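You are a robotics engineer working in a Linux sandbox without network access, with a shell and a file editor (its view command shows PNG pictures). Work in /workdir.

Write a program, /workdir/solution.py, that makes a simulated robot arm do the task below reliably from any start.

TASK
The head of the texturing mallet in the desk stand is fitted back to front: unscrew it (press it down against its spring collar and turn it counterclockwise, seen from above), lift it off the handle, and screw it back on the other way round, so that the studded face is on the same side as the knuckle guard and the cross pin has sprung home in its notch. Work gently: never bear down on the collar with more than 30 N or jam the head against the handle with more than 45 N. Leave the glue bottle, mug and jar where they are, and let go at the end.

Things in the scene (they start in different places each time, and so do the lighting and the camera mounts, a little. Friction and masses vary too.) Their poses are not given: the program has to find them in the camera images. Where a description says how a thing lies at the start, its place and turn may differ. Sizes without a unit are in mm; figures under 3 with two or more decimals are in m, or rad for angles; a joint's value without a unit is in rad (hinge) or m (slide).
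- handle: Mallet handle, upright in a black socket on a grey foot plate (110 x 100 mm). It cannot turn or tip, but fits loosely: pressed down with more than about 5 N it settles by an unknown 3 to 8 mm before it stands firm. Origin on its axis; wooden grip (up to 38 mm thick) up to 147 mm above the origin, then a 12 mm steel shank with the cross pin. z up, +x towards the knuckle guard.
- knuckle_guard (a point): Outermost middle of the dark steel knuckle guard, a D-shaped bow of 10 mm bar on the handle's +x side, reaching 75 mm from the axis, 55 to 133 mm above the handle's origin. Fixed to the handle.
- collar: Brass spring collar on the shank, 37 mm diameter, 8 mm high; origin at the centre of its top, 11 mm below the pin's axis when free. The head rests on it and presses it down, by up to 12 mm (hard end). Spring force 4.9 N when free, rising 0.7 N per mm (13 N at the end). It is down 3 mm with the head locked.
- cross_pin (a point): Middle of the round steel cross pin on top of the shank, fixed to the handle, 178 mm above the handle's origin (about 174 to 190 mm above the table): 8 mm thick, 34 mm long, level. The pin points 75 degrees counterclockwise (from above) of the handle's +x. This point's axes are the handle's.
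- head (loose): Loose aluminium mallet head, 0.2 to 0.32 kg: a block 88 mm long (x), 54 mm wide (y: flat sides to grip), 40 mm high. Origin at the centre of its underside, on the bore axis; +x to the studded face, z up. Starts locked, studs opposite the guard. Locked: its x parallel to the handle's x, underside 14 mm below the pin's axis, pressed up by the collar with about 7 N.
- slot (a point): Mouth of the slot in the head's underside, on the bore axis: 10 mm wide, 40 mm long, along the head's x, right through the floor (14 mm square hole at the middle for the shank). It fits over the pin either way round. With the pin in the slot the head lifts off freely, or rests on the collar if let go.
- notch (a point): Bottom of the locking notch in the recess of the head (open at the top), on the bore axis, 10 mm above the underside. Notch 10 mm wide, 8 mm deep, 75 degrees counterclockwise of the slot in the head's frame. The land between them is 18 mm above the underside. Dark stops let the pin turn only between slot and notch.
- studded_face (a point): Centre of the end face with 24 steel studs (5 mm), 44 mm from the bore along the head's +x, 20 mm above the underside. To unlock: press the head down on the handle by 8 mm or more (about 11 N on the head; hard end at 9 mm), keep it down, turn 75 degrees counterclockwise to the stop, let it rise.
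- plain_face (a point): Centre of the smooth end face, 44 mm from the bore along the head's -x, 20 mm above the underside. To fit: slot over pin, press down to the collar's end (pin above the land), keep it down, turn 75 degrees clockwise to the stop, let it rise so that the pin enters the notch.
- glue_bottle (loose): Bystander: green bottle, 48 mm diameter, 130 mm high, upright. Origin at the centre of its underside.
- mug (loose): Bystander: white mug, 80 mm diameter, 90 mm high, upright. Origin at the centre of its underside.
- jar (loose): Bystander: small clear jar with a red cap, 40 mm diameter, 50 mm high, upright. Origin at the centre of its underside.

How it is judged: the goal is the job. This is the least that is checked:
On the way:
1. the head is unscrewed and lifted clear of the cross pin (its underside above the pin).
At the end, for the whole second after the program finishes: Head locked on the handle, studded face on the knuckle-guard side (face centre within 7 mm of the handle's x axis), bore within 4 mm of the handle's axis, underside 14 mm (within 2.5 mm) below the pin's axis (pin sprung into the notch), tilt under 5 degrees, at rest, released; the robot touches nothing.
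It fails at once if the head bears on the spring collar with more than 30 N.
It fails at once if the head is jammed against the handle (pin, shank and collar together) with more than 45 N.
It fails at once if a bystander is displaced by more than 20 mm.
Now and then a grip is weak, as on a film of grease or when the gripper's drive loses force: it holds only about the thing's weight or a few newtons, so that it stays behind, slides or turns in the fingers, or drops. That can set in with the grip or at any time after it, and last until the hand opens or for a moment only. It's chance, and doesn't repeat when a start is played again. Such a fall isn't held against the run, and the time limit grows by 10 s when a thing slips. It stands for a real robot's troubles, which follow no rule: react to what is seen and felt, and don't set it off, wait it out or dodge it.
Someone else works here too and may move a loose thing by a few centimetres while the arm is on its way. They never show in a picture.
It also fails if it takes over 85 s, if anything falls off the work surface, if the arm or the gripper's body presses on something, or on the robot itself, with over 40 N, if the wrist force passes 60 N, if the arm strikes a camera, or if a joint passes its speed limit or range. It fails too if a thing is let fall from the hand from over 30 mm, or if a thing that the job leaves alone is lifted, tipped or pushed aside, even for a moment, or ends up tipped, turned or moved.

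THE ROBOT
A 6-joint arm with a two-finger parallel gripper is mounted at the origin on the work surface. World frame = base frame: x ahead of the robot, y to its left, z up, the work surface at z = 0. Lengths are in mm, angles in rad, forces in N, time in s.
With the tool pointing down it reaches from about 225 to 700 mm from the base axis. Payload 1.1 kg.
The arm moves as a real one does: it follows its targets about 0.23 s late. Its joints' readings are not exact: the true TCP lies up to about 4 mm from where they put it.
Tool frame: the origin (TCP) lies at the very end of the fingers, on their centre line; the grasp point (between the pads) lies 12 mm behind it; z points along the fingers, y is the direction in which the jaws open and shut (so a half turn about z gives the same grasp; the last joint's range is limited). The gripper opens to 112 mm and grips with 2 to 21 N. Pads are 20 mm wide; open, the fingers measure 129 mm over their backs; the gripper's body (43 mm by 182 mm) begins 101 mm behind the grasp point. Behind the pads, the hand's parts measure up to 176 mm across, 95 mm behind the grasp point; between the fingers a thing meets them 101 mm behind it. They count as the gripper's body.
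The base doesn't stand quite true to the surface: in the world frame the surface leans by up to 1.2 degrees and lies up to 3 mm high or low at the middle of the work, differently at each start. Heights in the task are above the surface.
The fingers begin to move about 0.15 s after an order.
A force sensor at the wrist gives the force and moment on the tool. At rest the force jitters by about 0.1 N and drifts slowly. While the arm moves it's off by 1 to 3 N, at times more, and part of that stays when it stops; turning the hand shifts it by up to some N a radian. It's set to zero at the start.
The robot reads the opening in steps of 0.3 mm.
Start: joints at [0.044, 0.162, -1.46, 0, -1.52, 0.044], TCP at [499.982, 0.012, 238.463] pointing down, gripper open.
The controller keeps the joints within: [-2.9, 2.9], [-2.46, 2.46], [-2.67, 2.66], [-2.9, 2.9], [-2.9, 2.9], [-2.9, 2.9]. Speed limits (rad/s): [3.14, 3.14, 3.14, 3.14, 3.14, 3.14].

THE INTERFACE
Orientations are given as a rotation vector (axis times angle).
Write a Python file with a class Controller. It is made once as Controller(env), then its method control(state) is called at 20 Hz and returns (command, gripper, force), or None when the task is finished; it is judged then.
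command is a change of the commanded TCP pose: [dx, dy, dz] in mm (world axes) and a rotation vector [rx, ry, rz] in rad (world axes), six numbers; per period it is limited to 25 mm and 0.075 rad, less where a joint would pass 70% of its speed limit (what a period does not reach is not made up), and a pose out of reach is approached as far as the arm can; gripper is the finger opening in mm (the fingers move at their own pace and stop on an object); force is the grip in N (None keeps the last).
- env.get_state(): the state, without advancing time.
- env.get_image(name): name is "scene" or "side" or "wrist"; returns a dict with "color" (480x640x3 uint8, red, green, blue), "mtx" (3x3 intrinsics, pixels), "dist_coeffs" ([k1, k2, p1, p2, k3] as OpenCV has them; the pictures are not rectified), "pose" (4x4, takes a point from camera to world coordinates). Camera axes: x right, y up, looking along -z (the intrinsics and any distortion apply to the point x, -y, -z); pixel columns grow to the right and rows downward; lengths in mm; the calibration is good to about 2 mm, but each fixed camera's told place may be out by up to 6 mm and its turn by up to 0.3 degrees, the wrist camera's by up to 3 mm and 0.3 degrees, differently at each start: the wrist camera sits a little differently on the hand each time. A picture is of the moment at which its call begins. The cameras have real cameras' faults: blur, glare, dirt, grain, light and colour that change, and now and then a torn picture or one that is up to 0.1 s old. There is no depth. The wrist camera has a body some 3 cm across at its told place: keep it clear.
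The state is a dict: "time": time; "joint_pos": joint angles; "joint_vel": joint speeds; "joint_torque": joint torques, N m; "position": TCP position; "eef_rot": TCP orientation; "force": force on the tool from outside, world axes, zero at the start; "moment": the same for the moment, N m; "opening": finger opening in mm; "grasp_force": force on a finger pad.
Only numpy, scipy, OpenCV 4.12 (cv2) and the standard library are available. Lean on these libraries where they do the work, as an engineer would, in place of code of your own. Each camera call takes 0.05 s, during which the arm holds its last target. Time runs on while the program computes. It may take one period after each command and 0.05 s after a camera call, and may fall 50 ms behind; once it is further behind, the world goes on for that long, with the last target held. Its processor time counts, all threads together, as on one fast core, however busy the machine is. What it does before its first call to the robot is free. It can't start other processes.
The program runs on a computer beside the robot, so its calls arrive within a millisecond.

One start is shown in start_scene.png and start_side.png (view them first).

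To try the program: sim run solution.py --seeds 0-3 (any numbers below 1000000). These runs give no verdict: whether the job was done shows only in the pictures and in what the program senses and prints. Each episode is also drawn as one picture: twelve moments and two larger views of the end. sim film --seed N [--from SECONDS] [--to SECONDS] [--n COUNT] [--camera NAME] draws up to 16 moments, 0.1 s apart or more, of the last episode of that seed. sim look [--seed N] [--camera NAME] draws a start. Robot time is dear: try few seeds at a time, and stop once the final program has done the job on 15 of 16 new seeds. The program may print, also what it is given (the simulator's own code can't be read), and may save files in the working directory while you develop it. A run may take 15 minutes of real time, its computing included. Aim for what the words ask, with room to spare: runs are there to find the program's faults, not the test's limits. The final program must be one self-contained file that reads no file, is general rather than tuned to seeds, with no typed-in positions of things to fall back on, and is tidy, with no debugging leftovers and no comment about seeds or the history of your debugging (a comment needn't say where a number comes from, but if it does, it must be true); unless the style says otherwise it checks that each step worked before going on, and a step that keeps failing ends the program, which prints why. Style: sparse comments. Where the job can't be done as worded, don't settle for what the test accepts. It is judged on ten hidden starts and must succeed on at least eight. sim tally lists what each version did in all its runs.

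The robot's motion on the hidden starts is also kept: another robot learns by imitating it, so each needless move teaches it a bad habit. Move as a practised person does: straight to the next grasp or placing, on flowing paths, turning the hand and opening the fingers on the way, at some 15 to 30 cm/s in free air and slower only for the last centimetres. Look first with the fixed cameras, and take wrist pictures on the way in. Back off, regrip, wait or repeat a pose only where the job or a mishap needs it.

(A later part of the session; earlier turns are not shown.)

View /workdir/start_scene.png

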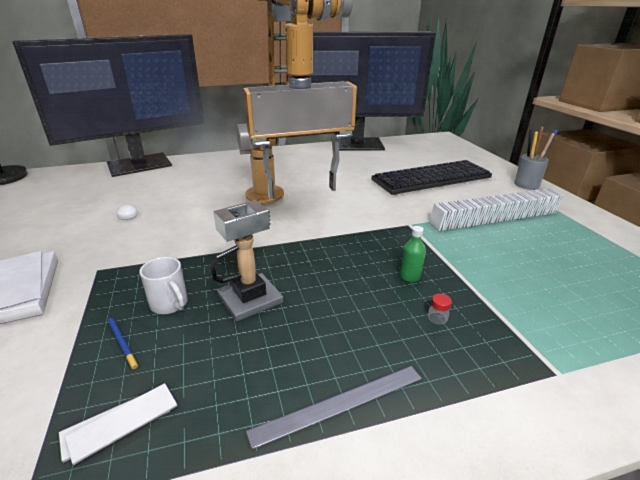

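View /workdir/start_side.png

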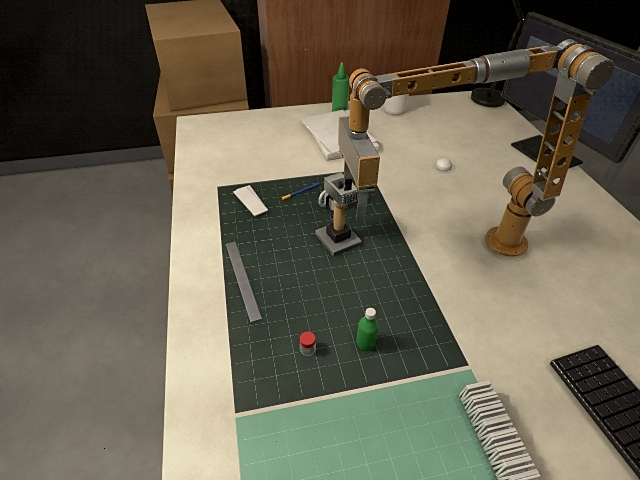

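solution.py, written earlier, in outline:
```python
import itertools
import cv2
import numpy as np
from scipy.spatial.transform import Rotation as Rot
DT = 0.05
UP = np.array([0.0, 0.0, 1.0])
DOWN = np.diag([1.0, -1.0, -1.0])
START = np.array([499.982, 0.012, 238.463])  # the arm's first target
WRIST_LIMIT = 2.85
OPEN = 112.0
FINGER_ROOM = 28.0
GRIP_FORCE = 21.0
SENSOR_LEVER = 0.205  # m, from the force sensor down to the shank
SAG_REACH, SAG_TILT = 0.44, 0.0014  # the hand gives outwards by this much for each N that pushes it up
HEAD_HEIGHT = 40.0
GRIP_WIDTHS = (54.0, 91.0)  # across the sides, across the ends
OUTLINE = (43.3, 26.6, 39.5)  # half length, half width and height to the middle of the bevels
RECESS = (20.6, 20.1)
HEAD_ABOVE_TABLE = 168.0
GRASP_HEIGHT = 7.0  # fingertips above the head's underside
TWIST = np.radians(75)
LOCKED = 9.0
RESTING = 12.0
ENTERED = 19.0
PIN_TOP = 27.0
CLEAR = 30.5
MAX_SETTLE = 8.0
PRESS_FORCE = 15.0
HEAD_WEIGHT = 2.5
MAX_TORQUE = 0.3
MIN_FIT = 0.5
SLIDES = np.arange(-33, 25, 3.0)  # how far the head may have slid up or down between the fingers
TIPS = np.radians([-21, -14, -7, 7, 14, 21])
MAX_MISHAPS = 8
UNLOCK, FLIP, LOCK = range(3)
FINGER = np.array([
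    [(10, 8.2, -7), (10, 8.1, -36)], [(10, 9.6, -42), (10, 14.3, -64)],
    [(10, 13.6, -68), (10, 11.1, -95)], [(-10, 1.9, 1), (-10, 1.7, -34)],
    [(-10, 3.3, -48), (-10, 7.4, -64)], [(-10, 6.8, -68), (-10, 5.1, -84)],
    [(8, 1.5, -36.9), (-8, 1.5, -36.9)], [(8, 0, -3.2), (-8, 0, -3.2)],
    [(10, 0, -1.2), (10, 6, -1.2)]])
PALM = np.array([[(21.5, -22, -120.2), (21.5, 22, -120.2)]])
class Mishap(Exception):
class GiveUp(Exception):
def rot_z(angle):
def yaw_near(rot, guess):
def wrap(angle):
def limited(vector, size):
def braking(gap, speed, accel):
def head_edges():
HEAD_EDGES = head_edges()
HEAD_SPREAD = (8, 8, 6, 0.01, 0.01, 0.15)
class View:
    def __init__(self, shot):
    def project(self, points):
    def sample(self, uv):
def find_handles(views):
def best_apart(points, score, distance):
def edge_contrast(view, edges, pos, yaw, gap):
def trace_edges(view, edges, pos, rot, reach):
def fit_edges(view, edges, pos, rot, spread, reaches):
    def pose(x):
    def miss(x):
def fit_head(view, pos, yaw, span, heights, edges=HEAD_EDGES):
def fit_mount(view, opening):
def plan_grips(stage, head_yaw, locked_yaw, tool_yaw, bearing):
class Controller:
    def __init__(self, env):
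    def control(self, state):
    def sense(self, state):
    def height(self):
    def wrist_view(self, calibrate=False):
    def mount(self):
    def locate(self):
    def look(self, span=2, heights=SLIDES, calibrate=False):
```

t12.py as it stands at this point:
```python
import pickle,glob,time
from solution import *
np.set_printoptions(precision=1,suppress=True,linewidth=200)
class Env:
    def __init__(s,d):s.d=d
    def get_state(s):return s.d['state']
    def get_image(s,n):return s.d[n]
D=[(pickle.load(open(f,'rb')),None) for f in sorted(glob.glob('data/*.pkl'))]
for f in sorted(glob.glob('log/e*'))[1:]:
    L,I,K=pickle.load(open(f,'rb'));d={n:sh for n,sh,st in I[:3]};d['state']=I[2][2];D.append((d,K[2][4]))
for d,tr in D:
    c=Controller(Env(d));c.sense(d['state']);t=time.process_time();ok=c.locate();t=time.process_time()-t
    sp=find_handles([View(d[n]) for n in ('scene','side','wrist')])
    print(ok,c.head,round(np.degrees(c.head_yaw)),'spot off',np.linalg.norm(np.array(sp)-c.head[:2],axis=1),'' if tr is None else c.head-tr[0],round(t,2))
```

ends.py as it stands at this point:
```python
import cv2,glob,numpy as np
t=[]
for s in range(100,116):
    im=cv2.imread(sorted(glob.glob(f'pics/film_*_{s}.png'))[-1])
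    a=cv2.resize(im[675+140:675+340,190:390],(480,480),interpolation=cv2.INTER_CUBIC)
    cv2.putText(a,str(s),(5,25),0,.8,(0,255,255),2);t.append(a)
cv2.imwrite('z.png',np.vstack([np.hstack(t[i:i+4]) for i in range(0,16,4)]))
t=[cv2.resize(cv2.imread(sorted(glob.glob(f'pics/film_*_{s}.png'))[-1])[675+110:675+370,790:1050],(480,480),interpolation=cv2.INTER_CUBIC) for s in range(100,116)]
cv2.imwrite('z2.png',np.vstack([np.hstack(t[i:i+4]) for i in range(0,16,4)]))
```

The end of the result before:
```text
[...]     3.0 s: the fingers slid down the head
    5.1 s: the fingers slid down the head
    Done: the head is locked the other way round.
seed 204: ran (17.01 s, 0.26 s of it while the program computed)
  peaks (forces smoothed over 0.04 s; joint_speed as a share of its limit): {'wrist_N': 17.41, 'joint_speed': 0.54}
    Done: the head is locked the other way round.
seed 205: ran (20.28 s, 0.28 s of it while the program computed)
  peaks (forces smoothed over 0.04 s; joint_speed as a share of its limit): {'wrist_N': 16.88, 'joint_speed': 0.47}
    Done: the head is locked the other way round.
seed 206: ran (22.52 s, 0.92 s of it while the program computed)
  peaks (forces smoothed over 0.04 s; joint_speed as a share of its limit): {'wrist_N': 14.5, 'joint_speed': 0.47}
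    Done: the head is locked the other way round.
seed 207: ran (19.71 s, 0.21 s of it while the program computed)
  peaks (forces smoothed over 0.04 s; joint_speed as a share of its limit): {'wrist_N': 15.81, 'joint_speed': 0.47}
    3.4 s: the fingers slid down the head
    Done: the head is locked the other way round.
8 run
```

```bash
cd /workdir; cat > t13.py <<'E'
exec(open('t12.py').read().split('for d,tr in D')[0])
import solution as S
fh=S.fit_head
def f(*a):
    r=fh(*a);out.append((r[0].round(0).tolist(),round(np.degrees(r[1])),round(float(r[2]),2)));return r
S.fit_head=f
for d,tr in D[:33]:
    out=[];c=Controller(Env(d));c.sense(d['state']);ok=c.locate()
    if len(out)>1:print(ok,c.head,out)
E
python3 t13.py; cp $(ls pics/film_*_206.png) z.png
```

View /workdir/z.png

```text
True [479.3  16.  168.5] [([479.0, 16.0, 169.0], -57, 0.68), ([479.0, 16.0, 169.0], -57, 0.68), ([479.0, 16.0, 169.0], -57, 0.68)]
True [556.8 -42.9 175.2] [([557.0, -43.0, 175.0], 84, 0.56), ([557.0, -43.0, 175.0], 84, 0.56), ([557.0, -43.0, 175.0], 84, 0.56)]
True [452.6  57.5 177.8] [([453.0, 58.0, 178.0], -71, 0.68), ([452.0, 58.0, 178.0], -71, 0.67), ([449.0, 399.0, 168.0], -90, 0.0)]
False [ 431. -150.  168.] [([452.0, -154.0, 168.0], 39, 0.52), ([440.0, -154.0, 174.0], -53, 0.46), ([452.0, -154.0, 168.0], 39, 0.52)]
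True [479.4  15.9 168.7] [([479.0, 16.0, 169.0], -57, 0.68), ([479.0, 16.0, 169.0], -57, 0.68), ([479.0, 16.0, 169.0], -57, 0.68)]
True [452.4  57.6 177.4] [([452.0, 58.0, 177.0], -71, 0.68), ([452.0, 58.0, 178.0], -71, 0.67), ([449.0, 399.0, 168.0], -90, 0.0)]
True [507.6  80.5 171.4] [([508.0, 80.0, 171.0], -84, 0.64), ([519.0, 81.0, 173.0], -85, 0.42), ([508.0, 80.0, 171.0], -84, 0.64)]
True [561.2  25.7 175.3] [([561.0, 26.0, 175.0], -90, 0.57), ([561.0, 26.0, 175.0], -90, 0.57), ([561.0, 26.0, 175.0], -90, 0.57)]
True [ 573.1 -119.1  174.9] [([573.0, -119.0, 175.0], -62, 0.59), ([562.0, -100.0, 172.0], -62, 0.48), ([573.0, -94.0, 166.0], -81, 0.29)]
```

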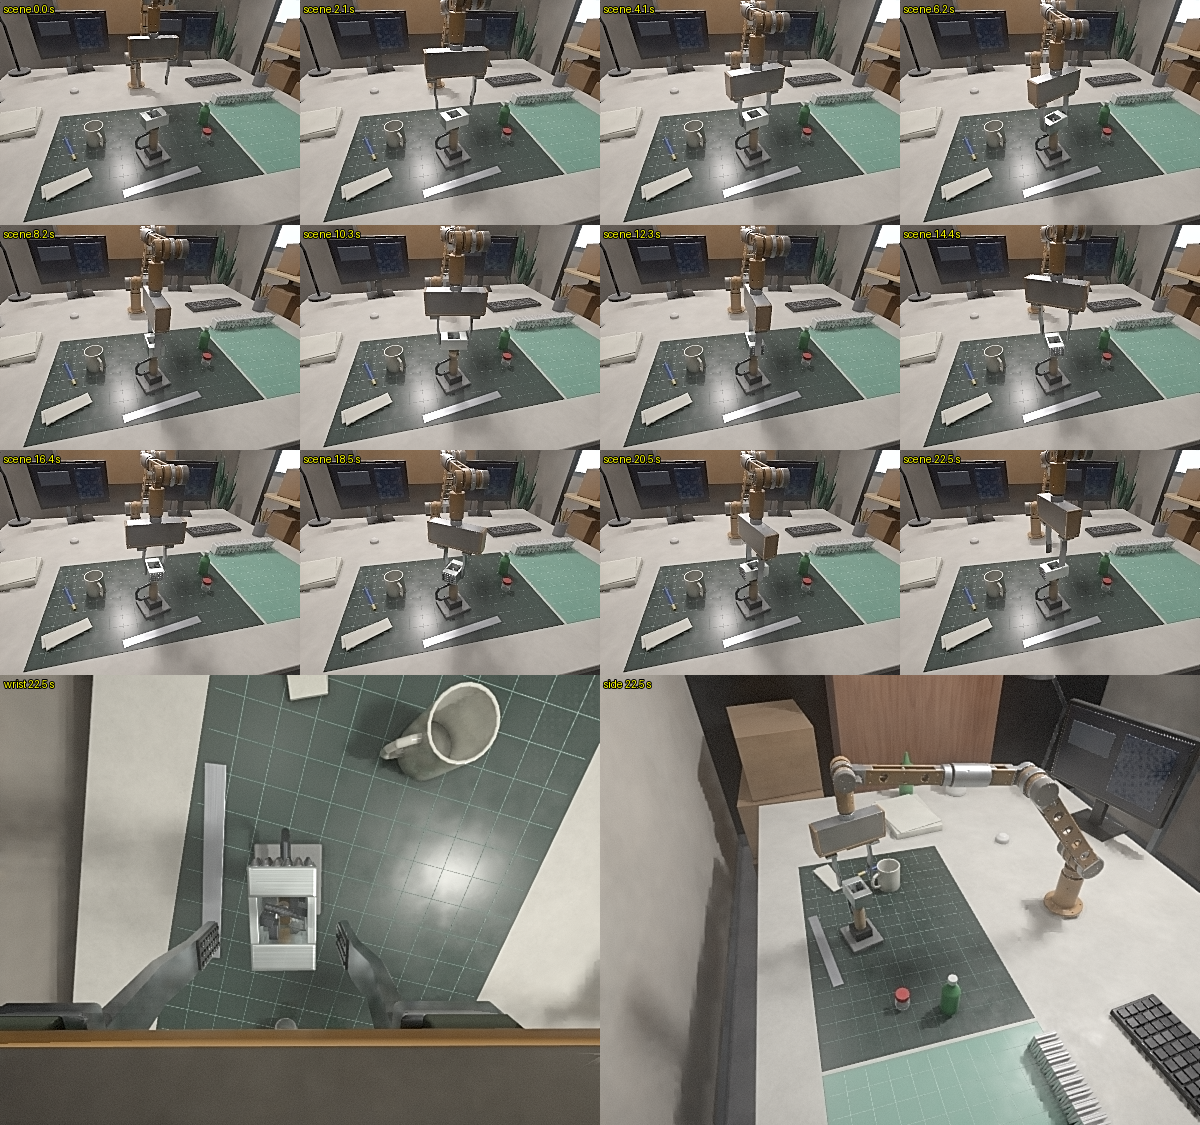

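```bash
cd /workdir; sim run solution.py --seeds 208-215 | grep -v -e printed -e drawn; sed -i 's/range(100,116)/range(200,216)/g' ends.py; python3 ends.py && echo montage ok; sim tally solution.py
```

```text
seed 208: ran (17.21 s, 0.46 s of it while the program computed)
  peaks (forces smoothed over 0.04 s; joint_speed as a share of its limit): {'wrist_N': 16.87, 'joint_speed': 0.47}
    Done: the head is locked the other way round.
seed 209: ran (17.57 s, 0.17 s of it while the program computed)
  peaks (forces smoothed over 0.04 s; joint_speed as a share of its limit): {'wrist_N': 16.42, 'joint_speed': 0.47}
    Done: the head is locked the other way round.
seed 210: ran (18.93 s, 0.68 s of it while the program computed)
  peaks (forces smoothed over 0.04 s; joint_speed as a share of its limit): {'wrist_N': 16.56, 'joint_speed': 0.47}
    Done: the head is locked the other way round.
seed 211: ran (16.51 s, 0.16 s of it while the program computed)
  peaks (forces smoothed over 0.04 s; joint_speed as a share of its limit): {'wrist_N': 17.51, 'joint_speed': 0.47}
    Done: the head is locked the other way round.
seed 212: ran (17.56 s, 0.61 s of it while the program computed)
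  peaks (forces smoothed over 0.04 s; joint_speed as a share of its limit): {'wrist_N': 15.19, 'joint_speed': 0.54}
    Done: the head is locked the other way round.
seed 213: ran (20.81 s, 0.21 s of it while the program computed)
  peaks (forces smoothed over 0.04 s; joint_speed as a share of its limit): {'wrist_N': 17.39, 'joint_speed': 0.47}
    Done: the head is locked the other way round.
seed 214: ran (16.93 s, 0.58 s of it while the program computed)
  peaks (forces smoothed over 0.04 s; joint_speed as a share of its limit): {'wrist_N': 16.78, 'joint_speed': 0.47}
    Done: the head is locked the other way round.
seed 215: ran (17.21 s, 0.26 s of it while the program computed)
  peaks (forces smoothed over 0.04 s; joint_speed as a share of its limit): {'wrist_N': 17.21, 'joint_speed': 0.54}
    Done: the head is locked the other way round.
8 run
montage ok
versions 1-12: 37 runs
version 13, dev_weak.py: 1 runs, on seeds 21; peak wrist force 16 N, highest fall 0 mm, largest shift of a thing to be left alone 0 mm
version 14, dev_weak.py: 1 runs, on seeds 4; peak wrist force 17 N, highest fall 0 mm, largest shift of a thing to be left alone 0 mm
version 15, dev_weak.py: 1 runs, on seeds 5; peak wrist force 17 N, highest fall 0 mm, largest shift of a thing to be left alone 0 mm
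version 16, dev_weak.py: 1 runs, on seeds 7; peak wrist force 16 N, highest fall 1 mm, largest shift of a thing to be left alone 0 mm
version 17, dev_weak.py: 1 runs, on seeds 21; peak wrist force 16 N, highest fall 0 mm, largest shift of a thing to be left alone 0 mm
version 18, dev_weak.py: 1 runs, on seeds 6; peak wrist force 17 N, highest fall 0 mm, largest shift of a thing to be left alone 0 mm
version 19, dev_weak.py: 1 runs, on seeds 7; peak wrist force 17 N, highest fall 70 mm, largest shift of a thing to be left alone 0 mm
version 20, dev_weak.py: 1 runs, on seeds 15; peak wrist force 16 N, highest fall 0 mm, largest shift of a thing to be left alone 0 mm
version 21, dev_weak.py: 1 runs, on seeds 8; peak wrist force 17 N, highest fall 1 mm, largest shift of a thing to be left alone 0 mm
version 22, solution.py: 16 runs, on seeds 100-115; peak wrist force 18 N, highest fall 0 mm, largest shift of a thing to be left alone 0 mm
version 23, dev_find.py: 1 runs, on seeds 111; peak wrist force 17 N, highest fall 0 mm, largest shift of a thing to be left alone 0 mm
version 24, solution.py as it stands: 16 runs, on seeds 200-215; peak wrist force 18 N, highest fall 0 mm, largest shift of a thing to be left alone 0 mm
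```

View /workdir/z.png

View /workdir/z2.png

```bash
cd /workdir; grep -n -i -E "seed|debug|open\(|pickle" solution.py; awk 'length>120' solution.py; wc -l solution.py
```

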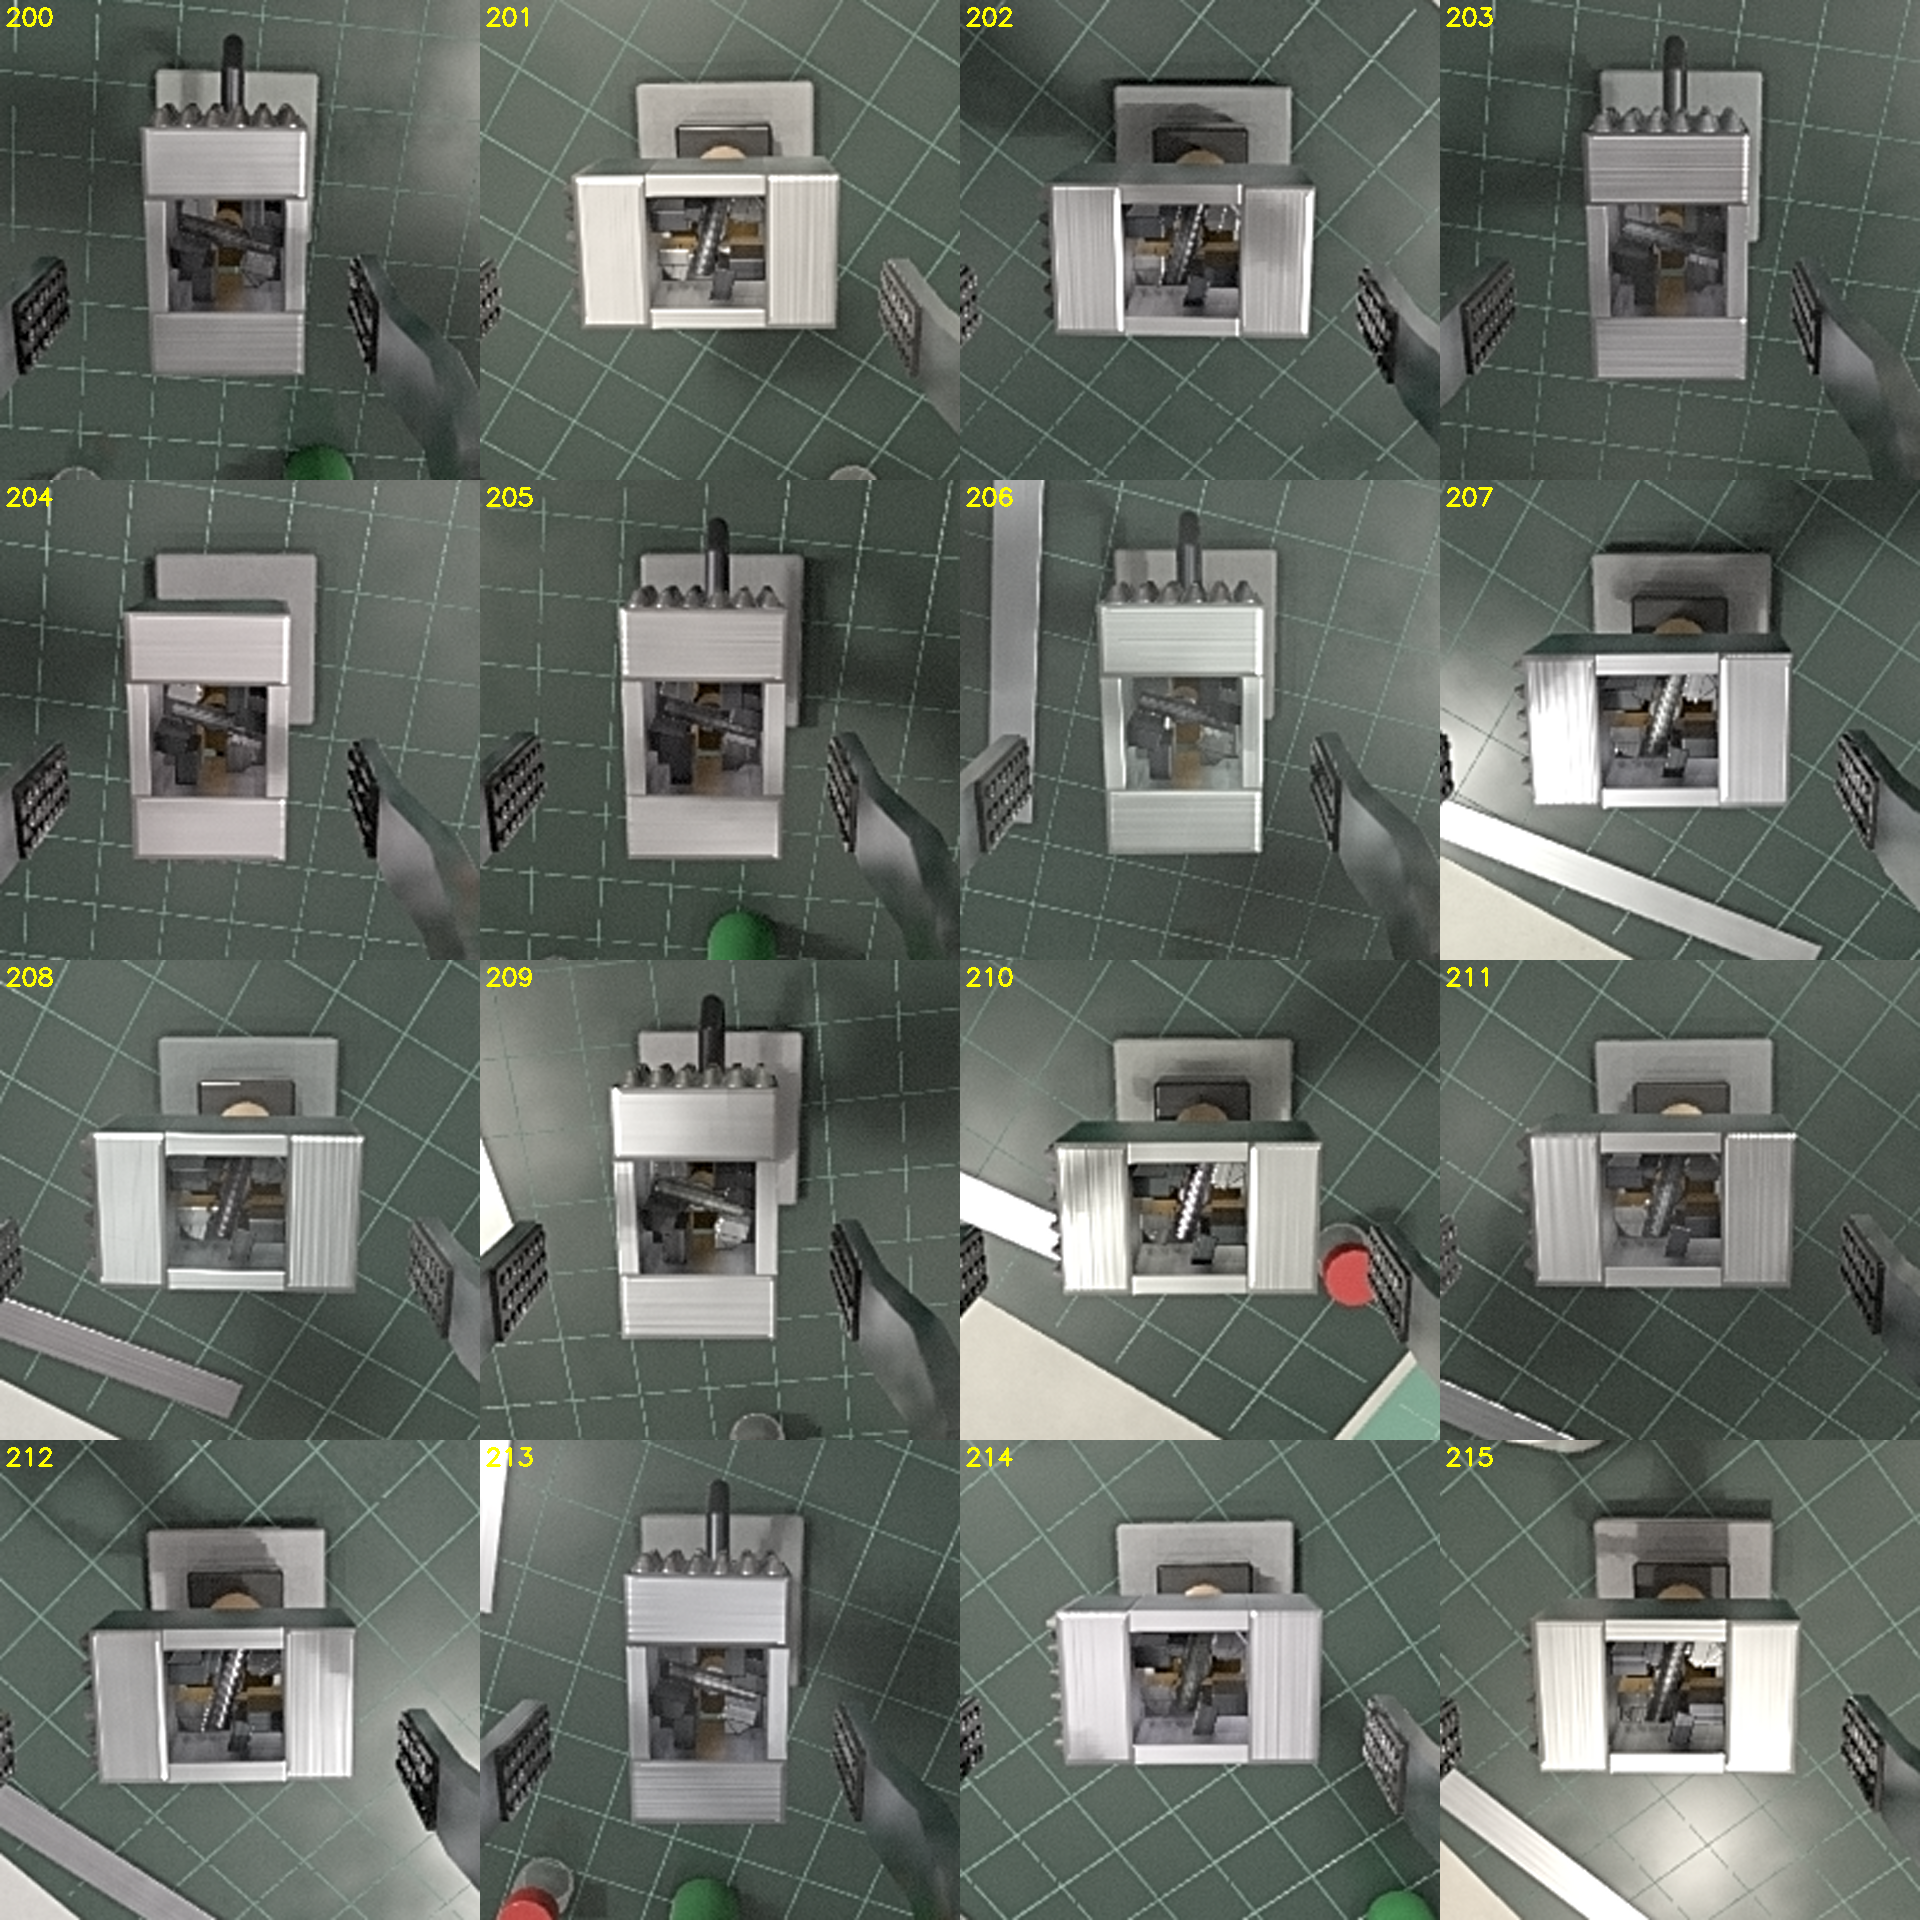

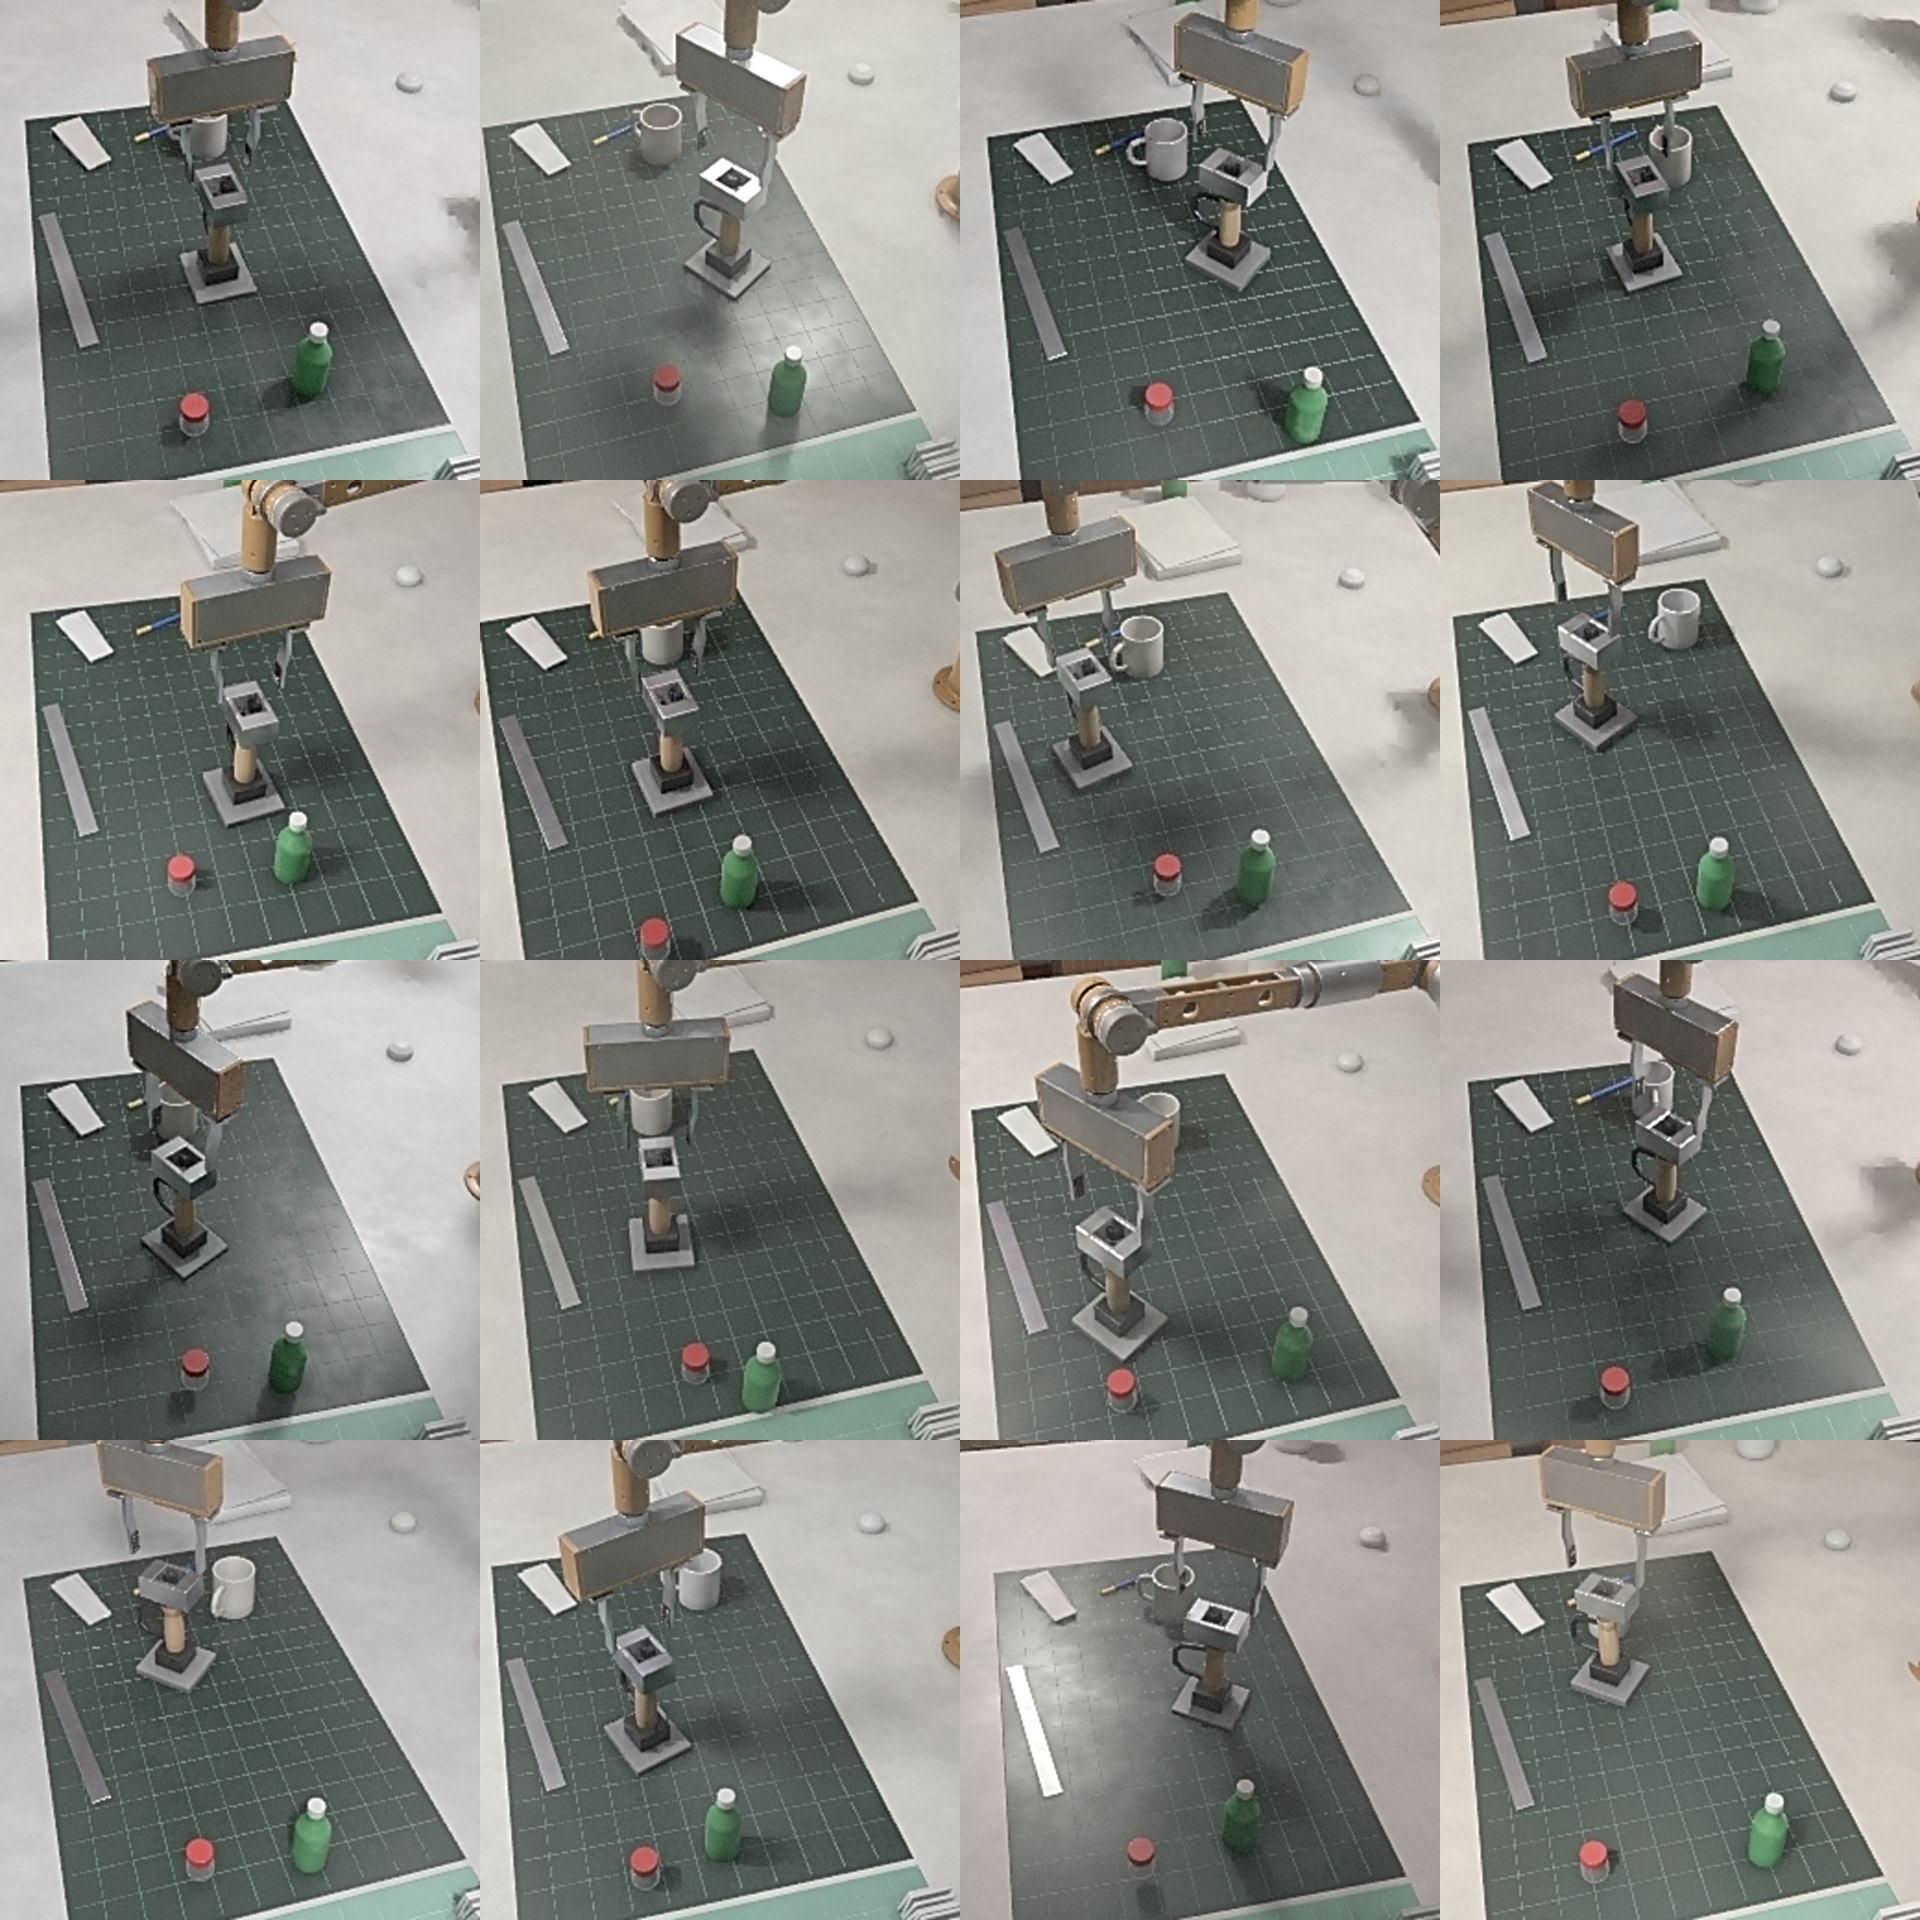

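```text
684 solution.py
```

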